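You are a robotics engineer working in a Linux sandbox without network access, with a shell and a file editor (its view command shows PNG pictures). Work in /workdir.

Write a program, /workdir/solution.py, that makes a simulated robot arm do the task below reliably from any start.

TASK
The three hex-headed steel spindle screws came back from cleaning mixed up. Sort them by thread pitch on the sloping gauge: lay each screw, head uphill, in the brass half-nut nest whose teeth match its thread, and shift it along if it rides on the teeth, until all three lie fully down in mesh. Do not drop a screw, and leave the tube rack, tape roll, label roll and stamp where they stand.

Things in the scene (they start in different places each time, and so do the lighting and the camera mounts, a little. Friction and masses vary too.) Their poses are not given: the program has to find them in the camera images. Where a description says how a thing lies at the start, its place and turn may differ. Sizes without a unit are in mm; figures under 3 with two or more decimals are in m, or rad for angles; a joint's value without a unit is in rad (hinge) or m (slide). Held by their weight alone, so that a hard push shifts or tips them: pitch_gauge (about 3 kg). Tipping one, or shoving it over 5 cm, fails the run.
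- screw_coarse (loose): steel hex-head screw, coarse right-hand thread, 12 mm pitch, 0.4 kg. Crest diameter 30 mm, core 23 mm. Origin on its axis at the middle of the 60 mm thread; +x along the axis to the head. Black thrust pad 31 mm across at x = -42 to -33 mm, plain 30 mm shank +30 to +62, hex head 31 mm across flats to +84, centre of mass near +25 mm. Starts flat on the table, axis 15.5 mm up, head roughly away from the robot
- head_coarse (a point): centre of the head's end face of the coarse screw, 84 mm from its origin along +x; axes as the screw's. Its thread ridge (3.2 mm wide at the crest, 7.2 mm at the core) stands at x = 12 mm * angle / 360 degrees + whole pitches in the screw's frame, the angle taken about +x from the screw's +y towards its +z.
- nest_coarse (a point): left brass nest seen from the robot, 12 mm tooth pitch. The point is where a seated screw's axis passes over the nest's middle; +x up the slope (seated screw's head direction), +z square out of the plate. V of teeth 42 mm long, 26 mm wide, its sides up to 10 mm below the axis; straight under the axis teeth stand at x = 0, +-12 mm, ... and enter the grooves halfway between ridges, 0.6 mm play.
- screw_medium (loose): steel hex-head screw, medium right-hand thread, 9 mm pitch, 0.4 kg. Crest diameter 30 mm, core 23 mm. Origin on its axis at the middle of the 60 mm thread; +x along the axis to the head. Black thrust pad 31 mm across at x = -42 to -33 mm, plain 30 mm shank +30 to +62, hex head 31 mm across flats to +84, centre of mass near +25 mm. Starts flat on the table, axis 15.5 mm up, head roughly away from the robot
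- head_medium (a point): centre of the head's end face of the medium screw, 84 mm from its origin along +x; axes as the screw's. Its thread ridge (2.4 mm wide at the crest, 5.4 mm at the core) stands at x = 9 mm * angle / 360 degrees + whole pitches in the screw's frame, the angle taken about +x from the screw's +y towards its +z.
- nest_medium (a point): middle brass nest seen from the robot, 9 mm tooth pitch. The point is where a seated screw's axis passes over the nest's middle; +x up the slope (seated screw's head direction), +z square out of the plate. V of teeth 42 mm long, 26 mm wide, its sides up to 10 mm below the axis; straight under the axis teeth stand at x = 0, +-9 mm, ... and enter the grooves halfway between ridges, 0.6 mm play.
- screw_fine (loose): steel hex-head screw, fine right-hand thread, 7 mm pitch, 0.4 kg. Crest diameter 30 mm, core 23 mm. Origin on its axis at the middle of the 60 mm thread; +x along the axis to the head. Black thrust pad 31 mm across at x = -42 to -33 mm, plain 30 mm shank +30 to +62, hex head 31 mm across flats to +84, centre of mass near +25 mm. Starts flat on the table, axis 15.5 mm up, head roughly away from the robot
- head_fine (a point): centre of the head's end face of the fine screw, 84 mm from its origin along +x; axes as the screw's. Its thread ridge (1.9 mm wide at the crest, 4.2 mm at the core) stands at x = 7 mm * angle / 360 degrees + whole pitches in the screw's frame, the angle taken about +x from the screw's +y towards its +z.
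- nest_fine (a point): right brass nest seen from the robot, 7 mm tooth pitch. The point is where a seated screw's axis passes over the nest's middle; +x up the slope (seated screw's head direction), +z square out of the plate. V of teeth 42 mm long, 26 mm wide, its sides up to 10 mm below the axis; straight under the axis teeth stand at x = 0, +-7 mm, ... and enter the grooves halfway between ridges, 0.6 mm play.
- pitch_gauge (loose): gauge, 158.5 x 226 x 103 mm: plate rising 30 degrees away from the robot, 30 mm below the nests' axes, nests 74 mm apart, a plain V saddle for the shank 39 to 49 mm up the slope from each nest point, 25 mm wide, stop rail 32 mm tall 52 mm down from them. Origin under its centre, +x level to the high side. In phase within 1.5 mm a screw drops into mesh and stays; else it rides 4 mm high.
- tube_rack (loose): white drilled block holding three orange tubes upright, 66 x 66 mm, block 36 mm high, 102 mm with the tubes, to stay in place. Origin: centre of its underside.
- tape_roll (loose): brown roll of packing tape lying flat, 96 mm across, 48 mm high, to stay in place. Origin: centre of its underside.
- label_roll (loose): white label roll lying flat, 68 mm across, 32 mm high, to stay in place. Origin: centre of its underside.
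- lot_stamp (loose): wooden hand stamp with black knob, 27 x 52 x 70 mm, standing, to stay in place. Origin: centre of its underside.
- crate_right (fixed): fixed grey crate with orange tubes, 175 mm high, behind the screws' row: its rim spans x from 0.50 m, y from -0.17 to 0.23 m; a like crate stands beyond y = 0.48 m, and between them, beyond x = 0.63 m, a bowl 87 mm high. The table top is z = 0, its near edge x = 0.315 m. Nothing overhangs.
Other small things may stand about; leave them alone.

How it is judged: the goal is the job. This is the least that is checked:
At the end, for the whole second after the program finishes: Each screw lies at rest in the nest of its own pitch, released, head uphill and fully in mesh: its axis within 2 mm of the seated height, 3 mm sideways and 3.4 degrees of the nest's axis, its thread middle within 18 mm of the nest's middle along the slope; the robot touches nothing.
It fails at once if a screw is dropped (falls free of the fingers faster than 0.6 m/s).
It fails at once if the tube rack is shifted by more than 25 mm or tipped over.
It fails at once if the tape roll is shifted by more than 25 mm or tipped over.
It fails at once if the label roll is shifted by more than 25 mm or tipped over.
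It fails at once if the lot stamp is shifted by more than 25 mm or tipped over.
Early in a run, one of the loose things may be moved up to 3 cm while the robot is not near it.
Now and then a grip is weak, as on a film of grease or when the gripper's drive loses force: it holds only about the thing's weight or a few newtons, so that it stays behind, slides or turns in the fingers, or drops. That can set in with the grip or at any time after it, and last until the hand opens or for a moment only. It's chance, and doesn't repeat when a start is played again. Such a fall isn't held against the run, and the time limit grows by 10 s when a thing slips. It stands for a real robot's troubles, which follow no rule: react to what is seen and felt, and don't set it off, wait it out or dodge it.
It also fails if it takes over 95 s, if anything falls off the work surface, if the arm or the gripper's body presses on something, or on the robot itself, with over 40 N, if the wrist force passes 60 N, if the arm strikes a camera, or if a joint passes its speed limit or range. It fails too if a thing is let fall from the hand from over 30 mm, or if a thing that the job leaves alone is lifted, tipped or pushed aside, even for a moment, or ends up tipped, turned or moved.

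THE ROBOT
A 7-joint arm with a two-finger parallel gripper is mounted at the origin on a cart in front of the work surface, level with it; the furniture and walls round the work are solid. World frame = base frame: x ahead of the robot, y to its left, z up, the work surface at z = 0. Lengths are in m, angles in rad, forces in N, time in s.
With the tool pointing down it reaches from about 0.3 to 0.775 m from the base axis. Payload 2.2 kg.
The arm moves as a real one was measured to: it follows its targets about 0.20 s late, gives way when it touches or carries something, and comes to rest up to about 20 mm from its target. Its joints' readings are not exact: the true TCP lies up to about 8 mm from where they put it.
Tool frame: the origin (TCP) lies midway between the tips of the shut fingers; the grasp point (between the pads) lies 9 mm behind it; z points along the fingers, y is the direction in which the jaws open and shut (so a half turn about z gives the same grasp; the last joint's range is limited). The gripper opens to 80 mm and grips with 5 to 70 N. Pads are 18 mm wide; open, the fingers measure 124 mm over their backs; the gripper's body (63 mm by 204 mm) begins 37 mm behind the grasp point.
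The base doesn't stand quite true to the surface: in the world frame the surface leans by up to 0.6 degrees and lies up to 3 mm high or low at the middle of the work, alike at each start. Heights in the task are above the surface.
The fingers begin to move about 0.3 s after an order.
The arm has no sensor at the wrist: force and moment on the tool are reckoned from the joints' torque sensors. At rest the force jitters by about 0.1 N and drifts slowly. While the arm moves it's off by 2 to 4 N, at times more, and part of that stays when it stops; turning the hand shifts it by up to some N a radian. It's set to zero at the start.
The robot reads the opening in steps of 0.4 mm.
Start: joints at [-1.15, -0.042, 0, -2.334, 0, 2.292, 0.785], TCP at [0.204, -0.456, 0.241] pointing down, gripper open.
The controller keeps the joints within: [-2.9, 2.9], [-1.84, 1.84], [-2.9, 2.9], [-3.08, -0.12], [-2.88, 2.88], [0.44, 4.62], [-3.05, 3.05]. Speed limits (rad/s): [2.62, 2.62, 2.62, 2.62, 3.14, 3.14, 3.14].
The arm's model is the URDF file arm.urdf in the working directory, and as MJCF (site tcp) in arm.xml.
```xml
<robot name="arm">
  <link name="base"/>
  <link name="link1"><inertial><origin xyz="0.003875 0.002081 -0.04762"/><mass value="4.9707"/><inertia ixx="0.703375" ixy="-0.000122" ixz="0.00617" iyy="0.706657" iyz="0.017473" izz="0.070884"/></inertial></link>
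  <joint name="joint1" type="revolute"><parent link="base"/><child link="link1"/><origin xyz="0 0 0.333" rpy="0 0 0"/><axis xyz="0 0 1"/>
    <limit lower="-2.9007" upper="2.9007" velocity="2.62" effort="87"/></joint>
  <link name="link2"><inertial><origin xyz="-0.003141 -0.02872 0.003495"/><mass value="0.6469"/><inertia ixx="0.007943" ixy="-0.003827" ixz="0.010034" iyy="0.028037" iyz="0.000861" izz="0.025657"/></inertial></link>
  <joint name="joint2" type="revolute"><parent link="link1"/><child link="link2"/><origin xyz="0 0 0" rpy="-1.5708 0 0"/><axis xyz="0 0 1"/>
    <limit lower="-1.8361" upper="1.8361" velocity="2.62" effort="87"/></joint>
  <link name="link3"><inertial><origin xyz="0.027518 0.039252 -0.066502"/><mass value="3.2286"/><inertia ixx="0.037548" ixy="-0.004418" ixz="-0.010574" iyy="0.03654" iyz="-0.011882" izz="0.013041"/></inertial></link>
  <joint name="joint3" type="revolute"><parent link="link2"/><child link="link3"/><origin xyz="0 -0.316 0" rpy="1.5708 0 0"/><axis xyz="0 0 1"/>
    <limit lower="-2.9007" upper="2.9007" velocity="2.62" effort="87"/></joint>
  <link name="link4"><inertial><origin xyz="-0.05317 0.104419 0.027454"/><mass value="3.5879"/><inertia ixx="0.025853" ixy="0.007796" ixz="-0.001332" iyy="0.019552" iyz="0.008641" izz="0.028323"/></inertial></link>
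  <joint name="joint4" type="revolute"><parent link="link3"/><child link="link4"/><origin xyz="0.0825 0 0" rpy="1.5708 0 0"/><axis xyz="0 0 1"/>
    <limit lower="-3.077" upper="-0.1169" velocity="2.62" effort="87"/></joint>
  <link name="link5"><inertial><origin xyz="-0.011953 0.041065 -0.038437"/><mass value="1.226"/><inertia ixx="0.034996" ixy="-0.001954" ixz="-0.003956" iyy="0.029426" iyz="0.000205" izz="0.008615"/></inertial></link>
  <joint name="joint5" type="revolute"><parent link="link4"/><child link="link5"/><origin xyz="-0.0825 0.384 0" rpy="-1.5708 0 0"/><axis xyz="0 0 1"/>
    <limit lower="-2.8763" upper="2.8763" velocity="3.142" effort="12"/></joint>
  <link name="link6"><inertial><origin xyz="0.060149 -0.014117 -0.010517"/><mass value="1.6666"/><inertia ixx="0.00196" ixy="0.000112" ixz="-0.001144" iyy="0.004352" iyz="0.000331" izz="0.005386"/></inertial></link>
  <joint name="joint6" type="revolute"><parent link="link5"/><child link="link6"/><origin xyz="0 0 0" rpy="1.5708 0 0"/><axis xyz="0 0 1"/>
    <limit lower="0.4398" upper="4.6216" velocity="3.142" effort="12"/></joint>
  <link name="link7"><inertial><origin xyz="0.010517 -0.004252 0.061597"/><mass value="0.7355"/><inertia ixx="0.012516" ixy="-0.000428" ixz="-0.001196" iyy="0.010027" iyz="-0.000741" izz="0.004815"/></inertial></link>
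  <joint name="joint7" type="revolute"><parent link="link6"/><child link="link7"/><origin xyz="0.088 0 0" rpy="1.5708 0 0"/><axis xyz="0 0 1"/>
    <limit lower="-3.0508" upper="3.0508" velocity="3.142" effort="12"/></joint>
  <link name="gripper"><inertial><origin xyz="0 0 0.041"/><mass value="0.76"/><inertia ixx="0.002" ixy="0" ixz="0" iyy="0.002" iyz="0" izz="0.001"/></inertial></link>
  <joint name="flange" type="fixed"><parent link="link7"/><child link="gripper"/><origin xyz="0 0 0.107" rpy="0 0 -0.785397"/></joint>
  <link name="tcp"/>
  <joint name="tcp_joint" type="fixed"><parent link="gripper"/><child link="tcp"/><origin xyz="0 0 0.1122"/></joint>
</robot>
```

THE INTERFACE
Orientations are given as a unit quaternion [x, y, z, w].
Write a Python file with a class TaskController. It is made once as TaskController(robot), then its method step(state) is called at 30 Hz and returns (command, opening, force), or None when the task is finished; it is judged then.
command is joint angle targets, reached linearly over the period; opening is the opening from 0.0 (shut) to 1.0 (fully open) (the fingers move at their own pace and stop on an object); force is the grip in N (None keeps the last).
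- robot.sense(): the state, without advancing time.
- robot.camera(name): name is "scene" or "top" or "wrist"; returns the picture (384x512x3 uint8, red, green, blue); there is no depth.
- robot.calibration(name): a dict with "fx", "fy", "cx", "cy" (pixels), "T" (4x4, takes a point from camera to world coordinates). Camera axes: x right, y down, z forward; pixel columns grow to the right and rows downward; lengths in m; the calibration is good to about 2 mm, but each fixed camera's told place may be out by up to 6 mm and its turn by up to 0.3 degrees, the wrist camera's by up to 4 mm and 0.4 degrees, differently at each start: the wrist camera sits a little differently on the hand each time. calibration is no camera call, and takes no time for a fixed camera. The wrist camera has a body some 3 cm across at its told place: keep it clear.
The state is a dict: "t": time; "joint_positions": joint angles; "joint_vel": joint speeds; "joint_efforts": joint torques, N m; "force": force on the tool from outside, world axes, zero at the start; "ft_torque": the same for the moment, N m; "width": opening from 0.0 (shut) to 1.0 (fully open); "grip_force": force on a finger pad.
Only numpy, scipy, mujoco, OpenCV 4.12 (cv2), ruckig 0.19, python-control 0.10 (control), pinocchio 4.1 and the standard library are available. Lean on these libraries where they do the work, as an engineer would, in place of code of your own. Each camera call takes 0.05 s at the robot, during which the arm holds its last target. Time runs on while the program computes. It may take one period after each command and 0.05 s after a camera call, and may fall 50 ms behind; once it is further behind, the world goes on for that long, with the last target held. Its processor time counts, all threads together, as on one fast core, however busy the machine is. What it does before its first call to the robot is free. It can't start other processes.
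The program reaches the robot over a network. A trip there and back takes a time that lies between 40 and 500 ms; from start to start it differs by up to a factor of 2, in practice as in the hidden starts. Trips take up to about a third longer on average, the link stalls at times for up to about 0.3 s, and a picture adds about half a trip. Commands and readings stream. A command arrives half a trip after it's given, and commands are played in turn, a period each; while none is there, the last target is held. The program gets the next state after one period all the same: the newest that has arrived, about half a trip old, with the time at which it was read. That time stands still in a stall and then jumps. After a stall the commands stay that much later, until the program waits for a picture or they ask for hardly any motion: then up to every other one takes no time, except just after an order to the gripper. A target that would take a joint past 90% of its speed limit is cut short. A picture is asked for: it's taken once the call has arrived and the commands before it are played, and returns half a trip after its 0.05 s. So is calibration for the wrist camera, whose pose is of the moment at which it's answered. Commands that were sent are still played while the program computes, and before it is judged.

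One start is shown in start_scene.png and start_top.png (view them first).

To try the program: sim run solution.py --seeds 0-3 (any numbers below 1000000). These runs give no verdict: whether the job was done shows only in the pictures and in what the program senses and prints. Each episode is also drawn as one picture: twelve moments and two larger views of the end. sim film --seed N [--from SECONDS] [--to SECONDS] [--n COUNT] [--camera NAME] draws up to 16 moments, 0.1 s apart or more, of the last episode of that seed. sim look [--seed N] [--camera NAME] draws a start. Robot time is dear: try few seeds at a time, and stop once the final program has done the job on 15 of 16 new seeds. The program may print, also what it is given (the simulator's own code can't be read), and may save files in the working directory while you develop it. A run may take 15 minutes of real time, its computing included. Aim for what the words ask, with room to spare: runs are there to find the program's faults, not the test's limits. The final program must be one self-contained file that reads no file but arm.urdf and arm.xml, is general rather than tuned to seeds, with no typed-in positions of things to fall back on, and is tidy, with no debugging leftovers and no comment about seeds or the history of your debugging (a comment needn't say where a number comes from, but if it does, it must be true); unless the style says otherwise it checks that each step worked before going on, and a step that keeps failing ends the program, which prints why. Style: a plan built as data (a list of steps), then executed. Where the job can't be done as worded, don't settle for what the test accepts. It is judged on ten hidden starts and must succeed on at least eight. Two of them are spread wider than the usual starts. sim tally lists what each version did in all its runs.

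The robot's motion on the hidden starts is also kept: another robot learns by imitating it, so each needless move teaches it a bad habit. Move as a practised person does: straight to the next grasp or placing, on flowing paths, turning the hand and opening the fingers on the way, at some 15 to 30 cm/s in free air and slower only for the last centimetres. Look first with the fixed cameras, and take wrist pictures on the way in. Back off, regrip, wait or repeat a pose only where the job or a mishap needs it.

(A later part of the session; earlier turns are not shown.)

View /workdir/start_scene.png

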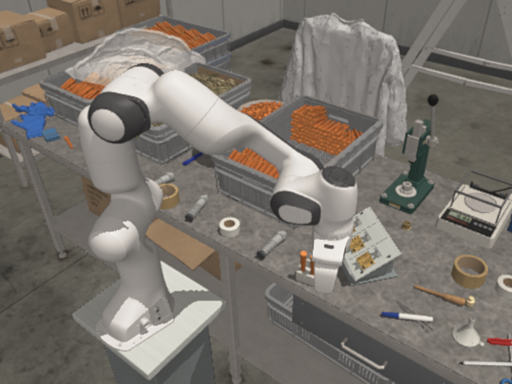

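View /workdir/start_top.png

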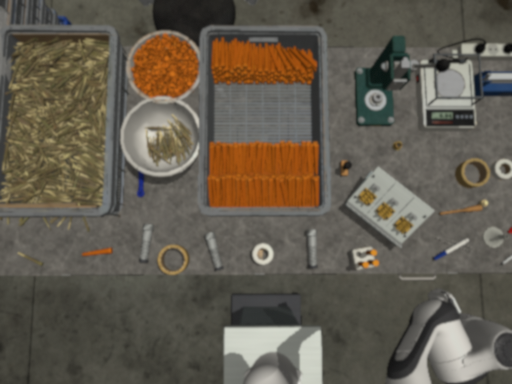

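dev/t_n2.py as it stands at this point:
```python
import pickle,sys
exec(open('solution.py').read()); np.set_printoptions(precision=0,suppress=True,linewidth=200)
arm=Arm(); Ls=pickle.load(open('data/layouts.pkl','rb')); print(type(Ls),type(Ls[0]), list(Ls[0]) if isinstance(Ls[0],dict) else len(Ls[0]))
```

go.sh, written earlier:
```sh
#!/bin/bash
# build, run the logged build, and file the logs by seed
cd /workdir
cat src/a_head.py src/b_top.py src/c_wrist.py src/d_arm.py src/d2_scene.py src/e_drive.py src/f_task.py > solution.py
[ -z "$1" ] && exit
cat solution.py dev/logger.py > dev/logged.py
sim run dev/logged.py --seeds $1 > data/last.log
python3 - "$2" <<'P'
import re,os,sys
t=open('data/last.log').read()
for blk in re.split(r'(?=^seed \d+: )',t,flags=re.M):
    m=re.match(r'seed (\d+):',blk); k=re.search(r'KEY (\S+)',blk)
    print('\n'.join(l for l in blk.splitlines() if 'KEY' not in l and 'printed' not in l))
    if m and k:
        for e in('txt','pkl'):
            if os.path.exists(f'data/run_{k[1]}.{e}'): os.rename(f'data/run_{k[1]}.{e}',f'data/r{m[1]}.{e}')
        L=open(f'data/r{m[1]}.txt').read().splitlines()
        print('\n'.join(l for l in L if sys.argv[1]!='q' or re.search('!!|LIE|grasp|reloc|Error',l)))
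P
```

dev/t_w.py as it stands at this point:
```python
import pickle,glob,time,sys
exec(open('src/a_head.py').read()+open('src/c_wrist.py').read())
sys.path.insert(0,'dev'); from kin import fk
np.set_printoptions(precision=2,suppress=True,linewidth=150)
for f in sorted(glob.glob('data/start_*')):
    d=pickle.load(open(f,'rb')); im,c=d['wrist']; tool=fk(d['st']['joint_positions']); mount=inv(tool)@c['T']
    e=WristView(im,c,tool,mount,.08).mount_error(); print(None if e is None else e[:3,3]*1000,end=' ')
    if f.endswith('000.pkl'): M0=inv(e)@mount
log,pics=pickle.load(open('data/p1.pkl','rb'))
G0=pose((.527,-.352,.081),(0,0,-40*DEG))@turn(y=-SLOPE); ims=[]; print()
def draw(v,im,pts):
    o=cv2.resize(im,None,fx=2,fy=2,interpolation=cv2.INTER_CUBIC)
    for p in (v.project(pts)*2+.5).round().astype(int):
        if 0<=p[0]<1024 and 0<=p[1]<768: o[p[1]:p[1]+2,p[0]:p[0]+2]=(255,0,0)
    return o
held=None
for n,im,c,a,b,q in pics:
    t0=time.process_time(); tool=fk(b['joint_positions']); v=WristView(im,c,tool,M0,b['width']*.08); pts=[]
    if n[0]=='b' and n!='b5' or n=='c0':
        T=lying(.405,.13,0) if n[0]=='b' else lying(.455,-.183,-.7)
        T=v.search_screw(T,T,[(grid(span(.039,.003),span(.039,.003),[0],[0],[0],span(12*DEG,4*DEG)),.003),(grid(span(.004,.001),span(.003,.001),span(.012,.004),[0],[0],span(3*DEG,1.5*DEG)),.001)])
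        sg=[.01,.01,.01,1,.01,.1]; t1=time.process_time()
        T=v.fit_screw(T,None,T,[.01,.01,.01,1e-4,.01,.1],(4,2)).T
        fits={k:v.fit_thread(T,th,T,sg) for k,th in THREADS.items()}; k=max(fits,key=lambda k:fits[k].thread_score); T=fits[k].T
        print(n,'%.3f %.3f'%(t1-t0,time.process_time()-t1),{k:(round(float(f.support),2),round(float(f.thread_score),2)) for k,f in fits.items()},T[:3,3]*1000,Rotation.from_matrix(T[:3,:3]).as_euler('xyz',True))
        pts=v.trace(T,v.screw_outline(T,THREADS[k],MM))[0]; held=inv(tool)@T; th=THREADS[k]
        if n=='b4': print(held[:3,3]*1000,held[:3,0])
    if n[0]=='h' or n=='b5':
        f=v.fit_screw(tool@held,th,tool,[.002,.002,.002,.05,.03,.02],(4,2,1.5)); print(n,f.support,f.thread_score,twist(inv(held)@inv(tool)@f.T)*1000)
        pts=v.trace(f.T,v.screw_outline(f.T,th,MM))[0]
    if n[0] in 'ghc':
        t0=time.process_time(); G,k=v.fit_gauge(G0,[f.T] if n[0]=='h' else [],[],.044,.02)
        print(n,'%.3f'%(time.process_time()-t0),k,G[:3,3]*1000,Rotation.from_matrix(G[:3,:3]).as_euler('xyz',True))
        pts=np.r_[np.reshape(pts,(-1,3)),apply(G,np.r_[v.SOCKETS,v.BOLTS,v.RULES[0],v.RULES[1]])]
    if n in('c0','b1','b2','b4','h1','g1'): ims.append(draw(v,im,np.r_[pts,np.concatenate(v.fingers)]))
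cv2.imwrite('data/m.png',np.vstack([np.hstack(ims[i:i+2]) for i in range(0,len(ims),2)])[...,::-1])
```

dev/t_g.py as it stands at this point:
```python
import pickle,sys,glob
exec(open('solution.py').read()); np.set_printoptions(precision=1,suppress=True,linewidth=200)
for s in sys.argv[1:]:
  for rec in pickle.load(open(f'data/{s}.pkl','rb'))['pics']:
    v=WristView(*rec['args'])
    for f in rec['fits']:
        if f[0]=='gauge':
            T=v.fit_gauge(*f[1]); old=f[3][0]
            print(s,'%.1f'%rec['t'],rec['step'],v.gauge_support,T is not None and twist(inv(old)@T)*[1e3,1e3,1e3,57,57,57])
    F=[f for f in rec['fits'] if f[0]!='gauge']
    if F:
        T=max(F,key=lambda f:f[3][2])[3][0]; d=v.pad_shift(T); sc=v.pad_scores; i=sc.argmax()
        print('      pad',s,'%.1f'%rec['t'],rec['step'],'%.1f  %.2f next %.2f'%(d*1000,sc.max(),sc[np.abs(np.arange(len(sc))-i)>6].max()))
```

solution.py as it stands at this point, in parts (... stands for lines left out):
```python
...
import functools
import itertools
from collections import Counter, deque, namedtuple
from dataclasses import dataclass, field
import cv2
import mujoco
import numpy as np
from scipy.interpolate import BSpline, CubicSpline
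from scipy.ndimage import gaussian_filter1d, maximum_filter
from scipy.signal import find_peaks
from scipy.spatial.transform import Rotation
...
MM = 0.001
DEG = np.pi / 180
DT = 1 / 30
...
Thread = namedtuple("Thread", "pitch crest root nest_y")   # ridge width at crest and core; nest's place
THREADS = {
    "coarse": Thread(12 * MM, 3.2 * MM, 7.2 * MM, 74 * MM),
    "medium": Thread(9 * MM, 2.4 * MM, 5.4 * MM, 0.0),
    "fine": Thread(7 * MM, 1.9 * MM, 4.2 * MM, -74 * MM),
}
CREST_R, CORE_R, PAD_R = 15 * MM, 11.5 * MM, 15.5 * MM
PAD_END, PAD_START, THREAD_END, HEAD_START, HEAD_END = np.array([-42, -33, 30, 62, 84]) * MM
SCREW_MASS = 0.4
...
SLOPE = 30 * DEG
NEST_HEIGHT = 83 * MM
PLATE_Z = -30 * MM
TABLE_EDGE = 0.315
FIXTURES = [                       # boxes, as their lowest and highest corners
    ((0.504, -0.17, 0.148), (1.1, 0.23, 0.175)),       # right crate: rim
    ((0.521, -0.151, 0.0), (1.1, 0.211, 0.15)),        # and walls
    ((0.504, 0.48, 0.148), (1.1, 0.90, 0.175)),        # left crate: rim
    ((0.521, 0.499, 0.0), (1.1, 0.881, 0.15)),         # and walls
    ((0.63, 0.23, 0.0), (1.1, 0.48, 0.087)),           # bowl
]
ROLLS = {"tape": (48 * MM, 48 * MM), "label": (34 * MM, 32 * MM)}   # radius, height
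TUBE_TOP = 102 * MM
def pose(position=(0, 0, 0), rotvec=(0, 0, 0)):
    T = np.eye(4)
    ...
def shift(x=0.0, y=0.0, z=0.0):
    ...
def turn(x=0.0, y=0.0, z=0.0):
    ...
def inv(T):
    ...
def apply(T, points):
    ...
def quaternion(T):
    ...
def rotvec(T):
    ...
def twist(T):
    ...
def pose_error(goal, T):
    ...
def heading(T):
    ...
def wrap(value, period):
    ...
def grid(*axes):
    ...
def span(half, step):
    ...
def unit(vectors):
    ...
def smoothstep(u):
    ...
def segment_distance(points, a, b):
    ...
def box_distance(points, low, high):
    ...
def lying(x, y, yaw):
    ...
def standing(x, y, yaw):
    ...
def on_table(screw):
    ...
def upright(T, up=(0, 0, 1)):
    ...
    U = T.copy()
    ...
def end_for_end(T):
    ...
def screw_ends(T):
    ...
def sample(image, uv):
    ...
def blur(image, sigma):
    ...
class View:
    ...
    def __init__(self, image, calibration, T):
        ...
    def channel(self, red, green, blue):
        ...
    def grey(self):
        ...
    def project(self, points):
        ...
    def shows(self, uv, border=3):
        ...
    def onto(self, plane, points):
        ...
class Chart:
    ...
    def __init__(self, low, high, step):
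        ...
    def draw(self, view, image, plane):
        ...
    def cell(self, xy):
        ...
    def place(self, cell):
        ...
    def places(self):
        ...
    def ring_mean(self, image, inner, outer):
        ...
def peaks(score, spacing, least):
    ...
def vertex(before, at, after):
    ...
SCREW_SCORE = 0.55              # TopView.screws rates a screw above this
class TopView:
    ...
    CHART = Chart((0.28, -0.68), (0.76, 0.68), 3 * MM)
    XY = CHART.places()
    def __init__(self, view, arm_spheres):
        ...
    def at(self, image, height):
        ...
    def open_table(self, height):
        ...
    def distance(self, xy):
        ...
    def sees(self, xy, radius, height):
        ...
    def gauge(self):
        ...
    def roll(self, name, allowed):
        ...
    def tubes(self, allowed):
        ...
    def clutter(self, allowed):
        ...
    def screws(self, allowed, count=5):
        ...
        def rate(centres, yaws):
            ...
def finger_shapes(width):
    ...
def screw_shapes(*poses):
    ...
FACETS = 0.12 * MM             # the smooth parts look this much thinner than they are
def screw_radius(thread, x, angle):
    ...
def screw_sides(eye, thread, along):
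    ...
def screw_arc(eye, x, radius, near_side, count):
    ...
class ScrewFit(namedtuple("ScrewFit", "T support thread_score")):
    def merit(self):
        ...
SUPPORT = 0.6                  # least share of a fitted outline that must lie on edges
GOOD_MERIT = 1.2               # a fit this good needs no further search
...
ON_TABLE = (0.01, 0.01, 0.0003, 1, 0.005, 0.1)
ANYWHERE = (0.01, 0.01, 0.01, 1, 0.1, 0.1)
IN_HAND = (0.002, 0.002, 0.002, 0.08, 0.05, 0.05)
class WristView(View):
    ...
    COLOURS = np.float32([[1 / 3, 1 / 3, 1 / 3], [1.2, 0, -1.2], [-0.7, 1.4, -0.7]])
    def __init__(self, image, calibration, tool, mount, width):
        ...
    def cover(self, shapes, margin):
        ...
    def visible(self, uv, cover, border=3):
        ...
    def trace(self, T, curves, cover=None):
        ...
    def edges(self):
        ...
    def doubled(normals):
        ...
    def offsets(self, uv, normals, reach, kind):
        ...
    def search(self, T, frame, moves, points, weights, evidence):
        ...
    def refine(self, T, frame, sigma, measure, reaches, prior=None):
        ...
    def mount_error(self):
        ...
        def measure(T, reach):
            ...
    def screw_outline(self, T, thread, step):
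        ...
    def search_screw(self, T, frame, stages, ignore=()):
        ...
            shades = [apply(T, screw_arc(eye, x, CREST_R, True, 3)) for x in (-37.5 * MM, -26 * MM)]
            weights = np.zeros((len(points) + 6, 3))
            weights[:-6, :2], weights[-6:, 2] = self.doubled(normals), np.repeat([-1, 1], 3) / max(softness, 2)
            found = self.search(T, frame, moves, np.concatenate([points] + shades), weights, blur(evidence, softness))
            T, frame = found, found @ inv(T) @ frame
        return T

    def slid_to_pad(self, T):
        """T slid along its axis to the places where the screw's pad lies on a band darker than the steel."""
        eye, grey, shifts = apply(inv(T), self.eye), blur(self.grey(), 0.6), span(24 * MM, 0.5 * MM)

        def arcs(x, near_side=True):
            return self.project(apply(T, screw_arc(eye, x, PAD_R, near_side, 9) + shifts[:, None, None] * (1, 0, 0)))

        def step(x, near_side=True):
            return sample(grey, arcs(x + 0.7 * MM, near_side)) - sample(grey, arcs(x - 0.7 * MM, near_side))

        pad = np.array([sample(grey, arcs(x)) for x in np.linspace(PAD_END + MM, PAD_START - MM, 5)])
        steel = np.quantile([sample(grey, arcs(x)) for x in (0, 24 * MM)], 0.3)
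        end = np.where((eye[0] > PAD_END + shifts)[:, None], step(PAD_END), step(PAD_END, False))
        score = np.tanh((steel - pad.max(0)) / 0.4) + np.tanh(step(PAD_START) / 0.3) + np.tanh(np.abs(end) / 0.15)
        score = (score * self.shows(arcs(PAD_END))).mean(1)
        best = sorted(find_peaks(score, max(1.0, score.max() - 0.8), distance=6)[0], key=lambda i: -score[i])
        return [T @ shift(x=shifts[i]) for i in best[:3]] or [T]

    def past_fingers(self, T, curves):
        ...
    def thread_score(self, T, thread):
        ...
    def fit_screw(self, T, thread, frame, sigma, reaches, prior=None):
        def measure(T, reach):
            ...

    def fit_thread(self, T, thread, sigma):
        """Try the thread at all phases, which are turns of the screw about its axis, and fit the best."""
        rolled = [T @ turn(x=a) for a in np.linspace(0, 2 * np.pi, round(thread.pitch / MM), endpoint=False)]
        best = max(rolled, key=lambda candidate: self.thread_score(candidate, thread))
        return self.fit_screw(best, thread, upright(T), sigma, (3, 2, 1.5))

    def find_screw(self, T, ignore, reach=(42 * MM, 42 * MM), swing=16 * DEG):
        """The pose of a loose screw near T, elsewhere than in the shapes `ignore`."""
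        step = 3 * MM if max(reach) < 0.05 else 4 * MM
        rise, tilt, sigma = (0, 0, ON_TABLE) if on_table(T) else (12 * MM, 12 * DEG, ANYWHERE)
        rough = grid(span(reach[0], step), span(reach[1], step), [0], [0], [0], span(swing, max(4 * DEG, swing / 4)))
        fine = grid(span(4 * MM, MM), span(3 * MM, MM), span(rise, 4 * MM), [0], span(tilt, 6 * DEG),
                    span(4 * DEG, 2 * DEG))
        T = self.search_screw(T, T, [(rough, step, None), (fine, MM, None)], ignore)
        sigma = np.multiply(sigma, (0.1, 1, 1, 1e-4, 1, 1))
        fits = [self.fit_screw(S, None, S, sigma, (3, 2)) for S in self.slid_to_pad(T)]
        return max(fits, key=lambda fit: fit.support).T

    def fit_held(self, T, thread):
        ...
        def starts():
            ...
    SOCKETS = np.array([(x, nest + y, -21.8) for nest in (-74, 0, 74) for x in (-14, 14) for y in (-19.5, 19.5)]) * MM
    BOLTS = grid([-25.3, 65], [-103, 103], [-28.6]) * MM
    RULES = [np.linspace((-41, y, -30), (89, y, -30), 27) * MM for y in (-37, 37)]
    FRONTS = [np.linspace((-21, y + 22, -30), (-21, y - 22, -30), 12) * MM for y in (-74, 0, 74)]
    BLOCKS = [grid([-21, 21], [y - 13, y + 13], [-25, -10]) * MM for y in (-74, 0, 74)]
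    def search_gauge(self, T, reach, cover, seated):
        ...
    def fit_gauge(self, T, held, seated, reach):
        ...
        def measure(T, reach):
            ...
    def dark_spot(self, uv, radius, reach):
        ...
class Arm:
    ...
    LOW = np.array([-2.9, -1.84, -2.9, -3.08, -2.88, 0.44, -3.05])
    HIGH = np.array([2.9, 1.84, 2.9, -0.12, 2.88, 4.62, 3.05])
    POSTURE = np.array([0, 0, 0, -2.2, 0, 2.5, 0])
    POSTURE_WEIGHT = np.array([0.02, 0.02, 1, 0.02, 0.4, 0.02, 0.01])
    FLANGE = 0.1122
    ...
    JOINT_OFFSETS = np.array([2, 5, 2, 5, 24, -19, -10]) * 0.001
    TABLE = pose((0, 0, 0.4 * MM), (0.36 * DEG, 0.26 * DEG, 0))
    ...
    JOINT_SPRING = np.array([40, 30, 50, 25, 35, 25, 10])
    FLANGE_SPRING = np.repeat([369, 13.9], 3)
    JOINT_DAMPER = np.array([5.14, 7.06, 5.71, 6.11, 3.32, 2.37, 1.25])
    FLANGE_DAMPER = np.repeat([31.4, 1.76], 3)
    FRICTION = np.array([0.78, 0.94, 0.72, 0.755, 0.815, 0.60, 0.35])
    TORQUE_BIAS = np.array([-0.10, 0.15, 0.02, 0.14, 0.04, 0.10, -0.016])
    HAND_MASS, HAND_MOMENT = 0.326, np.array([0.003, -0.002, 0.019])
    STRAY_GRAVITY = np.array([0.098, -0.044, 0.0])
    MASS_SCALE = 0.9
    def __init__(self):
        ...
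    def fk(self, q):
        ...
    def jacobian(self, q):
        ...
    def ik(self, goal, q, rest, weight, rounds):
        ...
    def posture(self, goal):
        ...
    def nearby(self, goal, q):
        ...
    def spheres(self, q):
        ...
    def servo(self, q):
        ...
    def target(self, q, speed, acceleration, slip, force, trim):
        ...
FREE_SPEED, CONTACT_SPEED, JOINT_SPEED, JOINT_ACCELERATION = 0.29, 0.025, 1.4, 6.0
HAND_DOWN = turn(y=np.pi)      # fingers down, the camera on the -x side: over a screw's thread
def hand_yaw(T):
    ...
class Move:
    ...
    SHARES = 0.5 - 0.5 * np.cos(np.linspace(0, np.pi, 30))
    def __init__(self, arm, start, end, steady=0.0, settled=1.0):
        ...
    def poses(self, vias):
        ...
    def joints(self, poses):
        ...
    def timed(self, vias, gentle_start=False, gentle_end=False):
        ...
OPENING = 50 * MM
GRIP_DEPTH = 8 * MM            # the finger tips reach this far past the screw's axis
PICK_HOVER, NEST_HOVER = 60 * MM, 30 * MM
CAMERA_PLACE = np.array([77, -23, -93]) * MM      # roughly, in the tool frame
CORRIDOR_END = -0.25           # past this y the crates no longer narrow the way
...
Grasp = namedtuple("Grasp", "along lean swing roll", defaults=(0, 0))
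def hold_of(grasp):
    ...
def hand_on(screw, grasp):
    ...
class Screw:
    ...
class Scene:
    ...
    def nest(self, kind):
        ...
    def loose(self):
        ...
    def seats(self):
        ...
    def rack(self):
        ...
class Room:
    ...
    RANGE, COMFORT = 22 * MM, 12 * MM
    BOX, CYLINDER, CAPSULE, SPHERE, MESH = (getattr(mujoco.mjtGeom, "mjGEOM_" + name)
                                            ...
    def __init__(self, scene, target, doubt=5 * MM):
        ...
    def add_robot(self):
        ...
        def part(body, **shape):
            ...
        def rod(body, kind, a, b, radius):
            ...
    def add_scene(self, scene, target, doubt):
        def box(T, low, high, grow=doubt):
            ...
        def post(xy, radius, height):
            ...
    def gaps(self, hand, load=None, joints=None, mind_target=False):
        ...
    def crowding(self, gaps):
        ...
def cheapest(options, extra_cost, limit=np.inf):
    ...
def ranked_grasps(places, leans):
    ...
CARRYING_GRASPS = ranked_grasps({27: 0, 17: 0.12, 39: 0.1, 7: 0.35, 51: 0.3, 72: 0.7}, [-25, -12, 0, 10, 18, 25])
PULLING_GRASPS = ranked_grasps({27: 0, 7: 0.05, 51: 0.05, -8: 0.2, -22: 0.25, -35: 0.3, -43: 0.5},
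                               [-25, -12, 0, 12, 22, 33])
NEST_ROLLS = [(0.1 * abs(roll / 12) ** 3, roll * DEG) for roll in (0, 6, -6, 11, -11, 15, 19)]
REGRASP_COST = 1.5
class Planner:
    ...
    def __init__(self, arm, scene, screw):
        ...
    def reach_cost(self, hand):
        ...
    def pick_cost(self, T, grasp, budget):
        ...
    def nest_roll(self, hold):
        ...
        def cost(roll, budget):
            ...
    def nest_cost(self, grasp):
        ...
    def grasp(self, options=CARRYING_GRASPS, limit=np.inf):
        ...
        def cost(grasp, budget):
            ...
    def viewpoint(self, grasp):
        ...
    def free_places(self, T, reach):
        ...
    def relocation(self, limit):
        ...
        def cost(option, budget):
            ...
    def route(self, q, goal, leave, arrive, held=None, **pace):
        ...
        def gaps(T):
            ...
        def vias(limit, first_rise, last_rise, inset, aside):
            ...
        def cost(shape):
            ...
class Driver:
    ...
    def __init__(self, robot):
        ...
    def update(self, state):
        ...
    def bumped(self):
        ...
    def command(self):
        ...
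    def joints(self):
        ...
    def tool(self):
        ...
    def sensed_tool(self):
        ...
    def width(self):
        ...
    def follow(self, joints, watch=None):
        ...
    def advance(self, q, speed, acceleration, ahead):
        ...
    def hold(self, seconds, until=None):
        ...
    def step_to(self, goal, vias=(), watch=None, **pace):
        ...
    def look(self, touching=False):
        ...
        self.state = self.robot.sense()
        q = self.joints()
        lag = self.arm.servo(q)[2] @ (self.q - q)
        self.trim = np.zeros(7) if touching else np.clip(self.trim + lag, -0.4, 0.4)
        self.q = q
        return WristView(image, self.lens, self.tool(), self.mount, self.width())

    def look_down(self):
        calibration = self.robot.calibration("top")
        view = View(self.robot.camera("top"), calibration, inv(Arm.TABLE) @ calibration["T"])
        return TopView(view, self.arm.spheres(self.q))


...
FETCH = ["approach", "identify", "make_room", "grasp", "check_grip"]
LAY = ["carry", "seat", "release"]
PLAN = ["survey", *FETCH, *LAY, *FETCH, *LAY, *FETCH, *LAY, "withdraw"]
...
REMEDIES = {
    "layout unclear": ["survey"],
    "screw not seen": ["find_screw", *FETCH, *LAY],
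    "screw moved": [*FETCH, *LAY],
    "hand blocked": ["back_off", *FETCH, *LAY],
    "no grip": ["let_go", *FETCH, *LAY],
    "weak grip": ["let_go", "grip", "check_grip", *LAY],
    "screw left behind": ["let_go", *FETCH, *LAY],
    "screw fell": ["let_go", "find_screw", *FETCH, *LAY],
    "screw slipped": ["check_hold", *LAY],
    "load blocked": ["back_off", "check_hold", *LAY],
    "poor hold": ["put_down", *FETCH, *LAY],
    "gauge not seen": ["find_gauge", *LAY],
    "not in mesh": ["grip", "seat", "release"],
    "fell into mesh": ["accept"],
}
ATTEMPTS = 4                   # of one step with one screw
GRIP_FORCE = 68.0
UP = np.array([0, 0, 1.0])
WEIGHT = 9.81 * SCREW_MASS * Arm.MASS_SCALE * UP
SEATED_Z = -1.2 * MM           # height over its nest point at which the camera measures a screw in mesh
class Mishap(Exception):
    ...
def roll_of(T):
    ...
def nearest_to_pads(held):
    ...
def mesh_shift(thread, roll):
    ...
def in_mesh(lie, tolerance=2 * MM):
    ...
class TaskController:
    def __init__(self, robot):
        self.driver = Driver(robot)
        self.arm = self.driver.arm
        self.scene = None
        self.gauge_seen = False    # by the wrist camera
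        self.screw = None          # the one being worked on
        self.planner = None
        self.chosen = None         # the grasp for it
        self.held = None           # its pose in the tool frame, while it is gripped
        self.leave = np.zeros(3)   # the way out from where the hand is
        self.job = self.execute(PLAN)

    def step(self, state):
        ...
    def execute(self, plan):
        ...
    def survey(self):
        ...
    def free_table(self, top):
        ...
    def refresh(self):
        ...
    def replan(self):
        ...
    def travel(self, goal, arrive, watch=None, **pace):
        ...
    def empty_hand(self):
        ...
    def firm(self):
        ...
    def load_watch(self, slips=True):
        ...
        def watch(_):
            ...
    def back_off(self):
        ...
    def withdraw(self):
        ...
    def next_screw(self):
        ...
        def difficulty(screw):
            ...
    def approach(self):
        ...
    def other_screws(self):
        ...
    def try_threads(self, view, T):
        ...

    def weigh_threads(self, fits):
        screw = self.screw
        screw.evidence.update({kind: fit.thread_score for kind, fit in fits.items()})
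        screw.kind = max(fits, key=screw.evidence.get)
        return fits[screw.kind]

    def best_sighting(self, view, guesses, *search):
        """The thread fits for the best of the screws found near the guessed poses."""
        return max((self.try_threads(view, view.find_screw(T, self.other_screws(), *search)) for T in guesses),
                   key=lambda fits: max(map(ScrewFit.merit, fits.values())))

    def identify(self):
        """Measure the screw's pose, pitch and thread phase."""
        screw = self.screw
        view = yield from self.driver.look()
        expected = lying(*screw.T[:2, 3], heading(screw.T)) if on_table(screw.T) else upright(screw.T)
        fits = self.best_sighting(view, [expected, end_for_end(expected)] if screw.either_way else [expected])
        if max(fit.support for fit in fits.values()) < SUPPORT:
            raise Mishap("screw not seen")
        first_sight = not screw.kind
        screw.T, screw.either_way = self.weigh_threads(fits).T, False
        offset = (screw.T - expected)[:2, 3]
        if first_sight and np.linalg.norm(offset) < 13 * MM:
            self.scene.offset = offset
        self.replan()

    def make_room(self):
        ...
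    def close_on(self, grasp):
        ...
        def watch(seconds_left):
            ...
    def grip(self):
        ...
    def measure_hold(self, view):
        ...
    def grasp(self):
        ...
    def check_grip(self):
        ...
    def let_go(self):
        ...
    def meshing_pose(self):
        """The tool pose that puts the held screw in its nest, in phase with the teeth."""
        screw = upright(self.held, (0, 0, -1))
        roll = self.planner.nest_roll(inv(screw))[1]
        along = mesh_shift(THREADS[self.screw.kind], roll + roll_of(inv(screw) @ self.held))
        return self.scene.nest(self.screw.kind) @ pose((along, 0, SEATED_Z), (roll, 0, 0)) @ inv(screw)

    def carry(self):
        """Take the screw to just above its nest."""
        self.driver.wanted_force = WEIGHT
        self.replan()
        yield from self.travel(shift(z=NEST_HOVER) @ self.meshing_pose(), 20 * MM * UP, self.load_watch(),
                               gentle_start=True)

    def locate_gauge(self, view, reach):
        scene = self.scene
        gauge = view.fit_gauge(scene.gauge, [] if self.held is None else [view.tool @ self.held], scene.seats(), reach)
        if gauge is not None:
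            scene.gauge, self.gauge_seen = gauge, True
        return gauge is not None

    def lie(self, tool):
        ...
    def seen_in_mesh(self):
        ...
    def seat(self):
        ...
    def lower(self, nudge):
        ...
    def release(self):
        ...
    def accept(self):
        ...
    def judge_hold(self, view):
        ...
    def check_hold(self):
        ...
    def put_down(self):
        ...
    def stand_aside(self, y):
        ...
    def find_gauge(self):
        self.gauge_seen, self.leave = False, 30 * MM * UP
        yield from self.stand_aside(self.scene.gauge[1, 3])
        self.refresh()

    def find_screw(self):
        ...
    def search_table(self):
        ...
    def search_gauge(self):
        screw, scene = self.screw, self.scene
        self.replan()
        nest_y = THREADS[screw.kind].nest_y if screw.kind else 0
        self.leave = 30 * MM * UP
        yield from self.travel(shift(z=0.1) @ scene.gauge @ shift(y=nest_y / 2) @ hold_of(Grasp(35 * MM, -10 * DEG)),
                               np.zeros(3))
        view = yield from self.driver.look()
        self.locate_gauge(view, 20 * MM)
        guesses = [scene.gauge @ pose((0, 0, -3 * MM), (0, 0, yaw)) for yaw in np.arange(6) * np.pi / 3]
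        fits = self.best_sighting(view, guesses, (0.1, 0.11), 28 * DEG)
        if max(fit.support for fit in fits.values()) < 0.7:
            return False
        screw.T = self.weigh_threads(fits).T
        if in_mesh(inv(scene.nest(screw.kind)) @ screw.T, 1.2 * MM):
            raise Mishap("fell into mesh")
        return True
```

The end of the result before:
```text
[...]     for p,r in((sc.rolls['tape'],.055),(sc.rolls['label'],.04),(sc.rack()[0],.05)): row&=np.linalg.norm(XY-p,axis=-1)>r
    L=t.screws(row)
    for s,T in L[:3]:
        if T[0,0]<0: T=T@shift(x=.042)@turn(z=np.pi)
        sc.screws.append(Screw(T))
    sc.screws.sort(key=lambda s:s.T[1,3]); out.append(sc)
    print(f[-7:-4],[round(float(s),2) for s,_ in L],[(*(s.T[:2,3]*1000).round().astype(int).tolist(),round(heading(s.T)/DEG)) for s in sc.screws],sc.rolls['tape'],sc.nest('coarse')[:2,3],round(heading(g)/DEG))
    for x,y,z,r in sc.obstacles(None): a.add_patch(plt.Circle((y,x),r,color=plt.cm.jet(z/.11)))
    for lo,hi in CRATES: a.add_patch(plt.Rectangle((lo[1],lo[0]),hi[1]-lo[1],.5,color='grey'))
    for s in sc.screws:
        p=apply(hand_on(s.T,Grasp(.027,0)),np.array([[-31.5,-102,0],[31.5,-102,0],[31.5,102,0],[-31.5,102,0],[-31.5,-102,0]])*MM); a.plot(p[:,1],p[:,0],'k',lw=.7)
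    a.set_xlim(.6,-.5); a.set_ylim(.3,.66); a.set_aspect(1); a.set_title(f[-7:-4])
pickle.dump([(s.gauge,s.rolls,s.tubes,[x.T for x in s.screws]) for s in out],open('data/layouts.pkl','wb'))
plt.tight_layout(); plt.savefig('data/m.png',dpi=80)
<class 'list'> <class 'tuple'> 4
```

```bash
cd /workdir && cat > dev/scenes.py <<'E'
import pickle,glob
exec(open('solution.py').read()); np.set_printoptions(precision=0,suppress=True,linewidth=200)
q0=np.array([-1.15,-.042,0,-2.334,0,2.292,.785])
class Fake:
    def __init__(s,d): s.d=d
    def sense(s): return dict(t=0,joint_positions=q0.copy(),width=1.,force=np.zeros(3),grip_force=0)
    def calibration(s,n): return s.d[n][1]
    def camera(s,n): return s.d[n][0]
def scene(k):
    c=TaskController(Fake(pickle.load(open(f'data/start_{k:03d}.pkl','rb')))); list(c.survey()); return c
G=lambda g:None if g is None else (round(g.along*1000),*[round(x/DEG) for x in g[1:]])
E
cat > dev/t_n2.py <<'E'
exec(open('dev/scenes.py').read())
for k in range(16):
    c=scene(k); sc=c.scene; s=sc.screws[0]; s.kind='coarse'; P=Planner(c.arm,sc,s); N=sc.nest('coarse')
    opts=sorted((cost+P.nest_cost(g),G(g)[:3],round(P.nest_roll(hold_of(g))[1]/DEG)) for cost,g in CARRYING_GRASPS if g.roll==0)
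    print(k,N[:2,3]*1000,round(heading(N)/DEG),' '.join('%.1f%s r%d'%o for o in opts[:4]))
    if opts[0][0]>.4:
      for al,le,sw in((27,0,0),(30,0,-9),(30,0,-18),(30,-12,0),(30,-25,0),(30,10,0),(60,0,0),(72,0,0)):
        row=[]
        for r in(-11,0,11,19,25,30,35):
            H=N@pose((.002,0,0),(r*DEG,0,0))@hold_of(Grasp(al*MM,le*DEG,sw*DEG)); g=P.room.gaps(H); g[P.room.nests]=1; g2=P.room.gaps(None,joints=c.arm.posture(H)); row.append('%d:%3d/%3d'%(g.argmin(),g.min()*1000,g2.min()*1000))
        print('      ',al,le,sw,'\t',' '.join(row))
E
OMP_NUM_THREADS=1 python3 dev/t_n2.py
```

```text
0 [ 572. -292.] -40 0.0(27, 0, 0) r6 0.1(27, -12, 0) r0 0.1(27, 10, 0) r11 0.1(17, 0, 0) r6
1 [ 516. -297.] -13 0.0(27, 0, 0) r0 0.1(27, 10, 0) r6 0.1(27, -12, 0) r0 0.1(39, 0, 0) r0
2 [ 553. -288.] -37 0.0(27, 0, 0) r6 0.1(27, -12, 0) r0 0.1(39, 0, 0) r0 0.2(39, -12, 0) r0
3 [ 520. -296.] -23 0.0(27, 0, 0) r6 0.1(27, 10, 0) r6 0.1(27, -12, 0) r0 0.1(39, 0, 0) r0
4 [ 575. -274.] -38 0.1(27, -12, 0) r6 0.2(39, -12, 0) r0 0.2(39, 0, 0) r11 0.2(27, 0, 0) r15
5 [ 565. -258.] -32 0.5(39, -12, 0) r15 0.5(51, -12, 0) r11 0.5(39, -12, -9) r11 0.5(39, -25, 0) r11
       27 0 0 	 0:-33/  5 0:-25/ 14 0:-10/ 22 0:  0/ 22 0:  4/ 22 10:  3/ 22 10:  0/ 22
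       30 0 -9 	 0:-29/  5 0:-15/ 14 0: -2/ 22 0:  6/ 22 10:  5/ 22 10:  2/ 22 10:  0/ 22
       30 0 -18 	 0:-19/  5 0: -5/ 14 0:  7/ 22 10:  9/ 22 10:  5/ 22 10:  2/ 22 10:  0/ 22
       30 -12 0 	 0:-25/ 22 0:-12/ 22 0:  0/ 22 0:  5/ 22 10:  4/ 22 10:  1/ 22 10: -1/ 22
       30 -25 0 	 0:-12/ 22 0: -2/ 22 0:  5/ 22 10:  6/ 22 10:  2/ 22 10:  0/ 22 10: -6/ 22
       30 10 0 	 0:-31/ 22 0:-32/ -1 0:-17/ 22 0: -6/ 22 0:  1/ 19 10:  1/ 17 10:  0/ 19
       60 0 0 	 0:-19/ 11 0: -5/ 17 0:  7/ 22 10:  9/ 22 10:  5/ 22 10:  3/ 22 10:  0/ 22
       72 0 0 	 0:-11/ 14 0:  1/ 20 0: 13/ 22 10:  9/ 22 10:  5/ 22 10:  3/ 22 10:  0/ 22
6 [ 552. -287.] -29 0.0(27, 0, 0) r6 0.1(27, -12, 0) r0 0.1(39, 0, 0) r6 0.2(27, 10, 0) r11
7 [ 564. -254.] -34 0.5(39, -12, -9) r11 0.5(51, -12, 0) r11 0.6(39, -12, 0) r15 0.6(39, -25, 0) r11
       27 0 0 	 0:-34/  7 0:-28/ 14 0:-14/ 22 0: -4/ 22 0:  1/ 22 10:  3/ 22 10:  0/ 22
       30 0 -9 	 0:-32/  7 0:-18/ 14 0: -4/ 22 0:  3/ 22 10:  5/ 22 10:  2/ 22 10:  0/ 22
       30 0 -18 	 0:-21/  7 0: -7/ 14 0:  4/ 22 10:  9/ 22 10:  5/ 22 10:  2/ 22 10:  0/ 22
       30 -12 0 	 0:-27/ 22 0:-15/ 22 0: -3/ 22 0:  2/ 22 10:  4/ 22 10:  1/ 22 10: -1/ 22
       30 -25 0 	 0:-14/ 22 0: -4/ 22 0:  2/ 22 10:  6/ 22 10:  2/ 22 10:  0/ 22 10: -6/ 22
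       30 10 0 	 0:-32/ 22 0:-36/ -3 0:-21/ 22 0:-10/ 22 0: -2/ 16 10:  1/ 12 10:  0/ 13
       60 0 0 	 0:-21/ 15 0: -7/ 17 0:  4/ 22 10:  9/ 22 10:  5/ 22 10:  3/ 22 10:  0/ 22
       72 0 0 	 0:-13/ 17 0:  0/ 19 0: 11/ 22 10:  9/ 22 10:  5/ 22 10:  3/ 22 10:  0/ 22
8 [ 522. -251.] -18 1.2(39, -25, -18) r11 1.2(27, -25, -18) r15 1.3(51, -25, -18) r11 1.3(51, -12, -18) r15
       27 0 0 	 0:-38/ 22 0:-33/ 22 0:-16/ 22 0: -9/ 22 0: -3/ 22 0:  1/ 22 10:  0/ 22
       30 0 -9 	 0:-44/ 22 0:-28/ 22 0:-13/ 22 0: -6/ 22 0:  0/ 22 10:  2/ 22 10:  0/ 22
       30 0 -18 	 0:-37/ 22 0:-22/ 22 0: -8/ 22 0: -1/ 22 0:  4/ 22 10:  2/ 22 10:  0/ 22
       30 -12 0 	 0:-41/ 22 0:-25/ 22 0:-13/ 22 0: -6/ 22 0:  0/ 22 10:  1/ 22 10: -1/ 22
       30 -25 0 	 0:-32/ 22 0:-19/ 22 0:-10/ 22 0: -3/ 22 10:  2/ 22 10:  0/ 22 10: -6/ 22
       30 10 0 	 0:-34/ 22 0:-34/ 22 0:-19/ 22 0:-10/ 22 0: -5/ 22 0:  0/ 22 10:  0/ 22
       60 0 0 	 0:-36/ 22 0:-21/ 22 0: -7/ 22 0: -1/ 22 0:  4/ 22 10:  3/ 22 10:  0/ 22
       72 0 0 	 0:-31/ 22 0:-17/ 22 0: -4/ 22 0:  2/ 22 10:  5/ 22 10:  3/ 22 10:  0/ 22
9 [ 557. -285.] -18 0.0(27, 0, 0) r6 0.1(27, -12, 0) r6 0.1(39, 0, 0) r6 0.1(27, 10, 0) r11
10 [ 580. -290.] -36 0.0(27, 0, 0) r6 0.1(27, -12, 0) r0 0.1(27, 10, 0) r11 0.2(39, -12, 0) r0
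11 [ 536. -280.] -39 0.1(27, -12, 0) r0 0.1(39, 0, 0) r6 0.2(39, -12, 0) r0 0.2(17, -12, 0) r6
12 [ 543. -248.] -35 0.7(39, -12, -18) r6 0.7(27, -12, -18) r11 0.7(39, -25, -9) r6 0.7(51, -12, -9) r11
       27 0 0 	 0:-36/ 18 0:-33/ 22 0:-20/ 22 0:-10/ 22 0: -4/ 22 8: -2/ 22 8: -6/ 22
       30 0 -9 	 0:-36/ 18 0:-22/ 22 0:-10/ 22 0: -2/ 22 0:  3/ 22 10:  2/ 22 10:  0/ 22
       30 0 -18 	 0:-25/ 17 0:-11/ 22 0:  0/ 22 0:  7/ 22 10:  5/ 22 10:  2/ 22 10:  0/ 22
       30 -12 0 	 0:-32/ 22 0:-20/ 22 0: -9/ 22 0: -3/ 22 0:  0/ 22 10:  1/ 22 10: -1/ 22
       30 -25 0 	 0:-18/ 22 0: -9/ 22 0: -2/ 22 0:  1/ 22 10:  2/ 22 10:  0/ 22 10: -6/ 22
       30 10 0 	 0:-33/ 22 0:-42/  9 0:-27/ 22 0:-16/ 22 0: -8/ 18 0: -3/  4 8: -3/  7
       60 0 0 	 0:-25/ 22 0:-12/ 22 0:  0/ 22 0:  6/ 22 10:  5/ 22 10:  3/ 22 10:  0/ 22
       72 0 0 	 0:-17/ 22 0: -4/ 22 0:  6/ 22 10:  9/ 22 10:  5/ 22 10:  3/ 22 10:  0/ 22
13 [ 575. -256.] -33 0.5(51, -12, 0) r11 0.5(39, -12, -9) r11 0.5(39, -12, 0) r15 0.6(39, -25, 0) r11
       27 0 0 	 0:-34/  2 0:-27/  9 0:-12/ 22 0: -3/ 22 0:  2/ 22 10:  3/ 22 10:  0/ 22
       30 0 -9 	 0:-31/  2 0:-17/  8 0: -4/ 22 0:  4/ 22 10:  5/ 22 10:  2/ 22 10:  0/ 22
       30 0 -18 	 0:-20/  2 0: -6/  8 0:  5/ 22 10:  9/ 22 10:  5/ 22 10:  2/ 22 10:  0/ 22
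       30 -12 0 	 0:-27/ 22 0:-14/ 22 0: -2/ 22 0:  3/ 22 10:  4/ 22 10:  1/ 22 10: -1/ 22
       30 -25 0 	 0:-13/ 22 0: -4/ 22 0:  3/ 22 10:  6/ 22 10:  2/ 22 10:  0/ 22 10: -6/ 22
       30 10 0 	 0:-31/ 22 0:-35/-11 0:-20/ 22 0: -8/ 22 0:  0/ 18 10:  1/ 15 10:  0/ 16
       60 0 0 	 0:-21/  9 0: -7/ 13 0:  5/ 22 10:  9/ 22 10:  5/ 22 10:  3/ 22 10:  0/ 22
       72 0 0 	 0:-13/ 12 0:  0/ 17 0: 11/ 22 10:  9/ 22 10:  5/ 22 10:  3/ 22 10:  0/ 22
14 [ 545. -278.] -15 0.1(27, 0, 0) r11 0.1(27, -12, 0) r6 0.2(39, 0, 0) r11 0.2(39, -12, 0) r6
15 [ 571. -258.] -39 0.3(39, -12, 0) r11 0.4(51, -12, 0) r6 0.4(27, -12, -9) r11 0.4(39, -25, 0) r6
```

```bash
cd /workdir && cat > /tmp/ed.py <<'E'
class Ed:
    def __init__(s,p): s.p='src/'+p; s.s=open(s.p).read()
    def rep(s,a,b):
        assert a in s.s,a
        s.s=s.s.replace(a,b); return s
    def between(s,a,b,new):
        i=s.s.index(a); j=s.s.index(b,i) if b else len(s.s); s.s=s.s[:i]+new+s.s[j:]; return s
    def save(s): open(s.p,'w').write(s.s)
E
cp /tmp/ed.py dev/ed.py; python3 - <<'E'
exec(open('dev/ed.py').read())
e=Ed('c_wrist.py')
e.rep('''    def slid_to_pad(self, T):''','''    def slid_to_pad(self, T, reach=24 * MM):''').rep("blur(self.grey(), 0.6), span(24 * MM, 0.5 * MM)","blur(self.grey(), 0.6), span(reach, 0.5 * MM)")
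e.rep("def find_screw(self, T, ignore, reach=(42 * MM, 42 * MM), swing=16 * DEG):","def find_screw(self, T, ignore, reach, swing):")
e.rep('''        """The pose of a loose screw near T, elsewhere than in the shapes `ignore`."""
        step = 3 * MM if max(reach) < 0.05 else 4 * MM''','''        """The pose of a loose screw within `reach` and `swing` of T, elsewhere than in the shapes `ignore`."""
        step = 3 * MM if reach < 0.05 else 4 * MM''')
e.rep("grid(span(reach[0], step), span(reach[1], step),","grid(span(reach, step), span(reach, step),")
e.rep("for S in self.slid_to_pad(T)]\n        return max(fits","for S in self.slid_to_pad(T, min(reach + 0.015, 0.06))]\n        return max(fits")
e.save()
e=Ed('f_task.py')
e.between("    def best_sighting(","    def identify(",'''    def best_sighting(self, view, searches):
        """The thread fits for the best screw found by the searches (pose, reach, swing); stops at a good one."""
        best, merit = None, -1
        for T, reach, swing in searches:
            fits = self.try_threads(view, view.find_screw(T, self.other_screws(), reach, swing))
            if (new := max(map(ScrewFit.merit, fits.values()))) > merit:
                best, merit = fits, new
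            if merit >= GOOD_MERIT:
                break
        return best

''')
e.rep('''        fits = self.best_sighting(view, [expected, end_for_end(expected)] if screw.either_way else [expected])
''','''        ways = [expected, end_for_end(expected)] if screw.either_way else [expected]
        areas = [(0, 12, 8), (0, 42, 16), (-27, 15, 12), (27, 15, 12)]       # offset sideways, reach, swing
        fits = self.best_sighting(view, [(T @ shift(y=y * MM), reach * MM, swing * DEG)
                                         for y, reach, swing in areas for T in ways])
''')
e.rep("fits = self.best_sighting(view, guesses, (0.1, 0.11), 28 * DEG)","fits = self.best_sighting(view, [(T, 0.11, 28 * DEG) for T in guesses])")
e.between("    def carry(self):","    def locate_gauge(",'''    def lookout(self):
        """The tool pose over the nest, drawn back down the slope until the camera sees the whole nest."""
        nest, hand = self.scene.nest(self.screw.kind), self.meshing_pose()
        for back in np.arange(self.step_back, 70 * MM, 5 * MM):
            hover = shift(*(NEST_HOVER + back) * UP - back * nest[:3, 0]) @ hand
            if self.driver.wrist_view_row(hover, apply(nest, np.array([-30 * MM, 0, PLATE_Z]))) > 0:
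                break
        return hover

    def carry(self):
        """Take the screw to just above its nest."""
        self.driver.wanted_force = WEIGHT
        self.replan()
        yield from self.travel(self.lookout(), 20 * MM * UP, self.load_watch(), gentle_start=True)

''')
e.rep('''        self.screw = None          # the one''','''        self.step_back = 0.0       # how much farther back than usual the gauge is looked at
        self.screw = None          # the one''')
e.rep('''        self.gauge_seen, self.leave = False, 30 * MM * UP
''','''        """Find the gauge again with the top camera; the wrist camera will look from farther back."""
        self.gauge_seen, self.leave = False, 30 * MM * UP
        self.step_back = min(self.step_back + 20 * MM, 60 * MM)
''')
e.save()
e=Ed('e_drive.py')
e.rep('''    def look_down(self):''','''    def wrist_view_row(self, tool, point):
        """The picture row in which the wrist camera would see a point."""
        _, y, z = apply(inv(tool @ self.mount), point)
        return self.lens["cy"] + self.lens["fy"] * y / z

    def look_down(self):''')
e.save()
E
dev/go.sh; cat > dev/t_id.py <<'E'
import pickle,sys,time
exec(open('solution.py').read()); np.set_printoptions(precision=1,suppress=True,linewidth=200)
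arm=Arm(); SC=[1e3,1e3,1e3,57,57,57]; rng=np.random.default_rng(0); res=[]
class D:
    def look(s):
        return s.v
        yield
for s in sys.argv[1:]:
  for rec in pickle.load(open(f'data/{s}.pkl','rb'))['pics']:
    if rec['step']!='identify' or 'finds' not in rec: continue
    a=list(rec['args'])
    if s[:2]=='v4': a[2]=arm.fk(rec['q']+Arm.JOINT_OFFSETS)
    def run(T):
        c=TaskController.__new__(TaskController); c.driver=D(); c.driver.v=WristView(*a); c.held=None; c.screw=Screw(T); c.scene=Scene(np.eye(4),screws=[c.screw]); c.replan=lambda:0; c.other_screws=lambda:rec['finds'][0][0][1]
        try: list(c.identify())
        except Mishap: return None
        return c.screw
    A=rec['finds'][0][0][0]; ref=run(lying(*A[:2,3],heading(A)))
    if ref is None: print(s,rec['t'],'NONE'); continue
    print(s,'%.1f'%rec['t'],ref.kind,np.array(list(ref.evidence.values()))*100,twist(inv(A)@upright(ref.T))*SC,end=' ')
    for big in(0,0,1,1,1,1):
        an=rng.uniform(0,7); d=np.array([np.cos(an),np.sin(an)])*(rng.uniform(.015,.036) if big else rng.uniform(0,.009))
        t=time.process_time(); r=run(lying(*ref.T[:2,3]+d,heading(ref.T)+rng.uniform(-.08,.08)))
        ok=r is not None and r.kind==ref.kind and np.abs((r.T-ref.T)[:3,3]).max()<.002; res.append((big,ok,time.process_time()-t)); print('.' if ok else 'N' if r is None else 'X(%s %s)'%(r.kind,twist(inv(ref.T)@r.T)*SC),end='')
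    print()
res=np.array(res,float)
for b in(0,1): print(b,res[res[:,0]==b,1:].mean(0)*[100,1000],res[:,2].max())
E
cp data/r2.pkl data/v5_2.pkl; cp data/r5.pkl data/v5_5.pkl; cp data/r7.pkl data/v5_7.pkl; OMP_NUM_THREADS=1 python3 dev/t_id.py v4_1 v4_3 v4_4 v5_2 v5_5 v5_7 v5_8 v5_12
```

```text
v4_1 4.5 fine [30.5 37.6 71.4] [ 5.2 -6.6  0.  -0.  -0.3 -0.3] ......
v4_1 19.1 medium [33.3 72.3 27.4] [ 6.2 -3.4  0.1 -0.  -0.3 -0.4] ......
v4_1 44.6 medium [28.7 73.3 23.1] [-0.7 10.1  0.2 -0.  -0.  -9.2] ......
v4_1 54.5 coarse [44.4 30.7 33.1] [ -1.1 -25.8  -0.1  -0.    0.    0.5] ......
v4_1 61.1 coarse [71.8 28.9 23.9] [ 0.2 -1.2 -1.8  0.  -0.4  0.9] ......
v4_3 5.0 fine [38.5 45.2 86.8] [ 4.1  1.1  0.2 -0.  -0.6 -2.9] ......
v4_3 14.2 fine [36.7 43.8 85.3] [ 2.5  1.6  0.2  0.  -0.6  0.4] ......
v4_3 25.6 medium [46.9 86.  53.7] [ 5.5  5.8 -0.1 -0.  -0.6 -3.9] ......
v4_3 36.5 coarse [88.3 38.8 37. ] [ 0.2  5.4  0.1  0.  -0.7  0.3] ......
v4_3 40.5 coarse [84.  39.1 37.5] [-5.4 -0.4  0.8 -0.   1.  -2.4] ......
v4_4 4.2 fine [24.6 29.3 62.7] [ 7.3  1.1  0.  -0.  -0.3 -2. ] ......
v4_4 16.0 coarse [72.8 30.8 24.8] [ 4.7 -3.4 -0.  -0.  -0.4 -0.2] ......
v4_4 26.2 medium [41.9 70.1 55.7] [ 7.7  2.  -0.1  0.  -0.6  0.7] ......
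v5_2 4.0 coarse [71.1 29.1 23.9] [ 0.2 -3.9 -0.2 -0.  -0.1 -1.6] ......
v5_2 14.2 fine [41.1 50.7 80.2] [-1.3 -3.4 -0.4 -0.  -0.6 -2.2] ......
v5_2 24.2 medium [39.1 75.5 48.8] [-3.8 24.1 -0.1 -0.  -0.2 -2.3] ......
v5_5 4.5 fine [21.1 26.1 61.1] [ 1.7  2.1  0.  -0.   0.   0.3] ......
v5_5 14.0 coarse [74.5 27.3 21.6] [ 2.9  1.7  0.1 -0.  -0.  -2.8] ......
v5_5 24.7 medium [42.9 62.8 42.2] [ 2.   0.5 -0.1  0.  -0.4  0.9] ......
v5_7 4.3 coarse [82.3 27.7 26.2] [ 1.1  2.9 -0.1 -0.  -0.3 -1.6] ......
v5_7 15.1 fine [31.4 38.4 71.4] [22.3  0.6 -0.   0.  -0.7  1.1] ......
v5_7 26.6 medium [26.3 76.  21.3] [-10.2   0.8   0.1   0.   -0.1   1.4] ......
v5_8 4.2 coarse [81.6 39.  34. ] [20.1  7.3 -0.1 -0.  -0.6 -2.3] ......
v5_12 5.0 coarse [70.1 32.3 32.4] [ 1.9 -3.7 -0.2 -0.  -0.6 -2.6] ......
v5_12 10.6 coarse [70.4 17.4 11.3] [-1.4 -0.1 -0.3 -0.   0.   0.7] ......
v5_12 19.8 coarse [71.2 19.1 12. ] [ 5.7 -2.2 -0.2 -0.   0.   0.7] ...N..
v5_12 30.2 medium [32.6 65.9 27.8] [ 6.9 -1.5 -0.1 -0.  -0.3 -1.9] ......
v5_12 33.9 medium [16.3 65.9 12.6] [-33.8   0.1   0.1   0.   -0.    0.1] ......
v5_12 38.8 medium [31.5 65.1 25.5] [ 4.7 -2.  -0.1 -0.  -0.2 -0.1] ......
v5_12 48.5 fine [32.4 41.9 61.6] [ 3.4 -4.2 -0.1 -0.  -0.3 -3. ] ......
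v5_12 59.0 fine [23.  26.1 56.4] [10.9 -3.  -0.1 -0.  -0.7 -1.1] ......
0 [100.   65.9] 0.19769360200000108
1 [99.2 87.2] 0.19769360200000108
```

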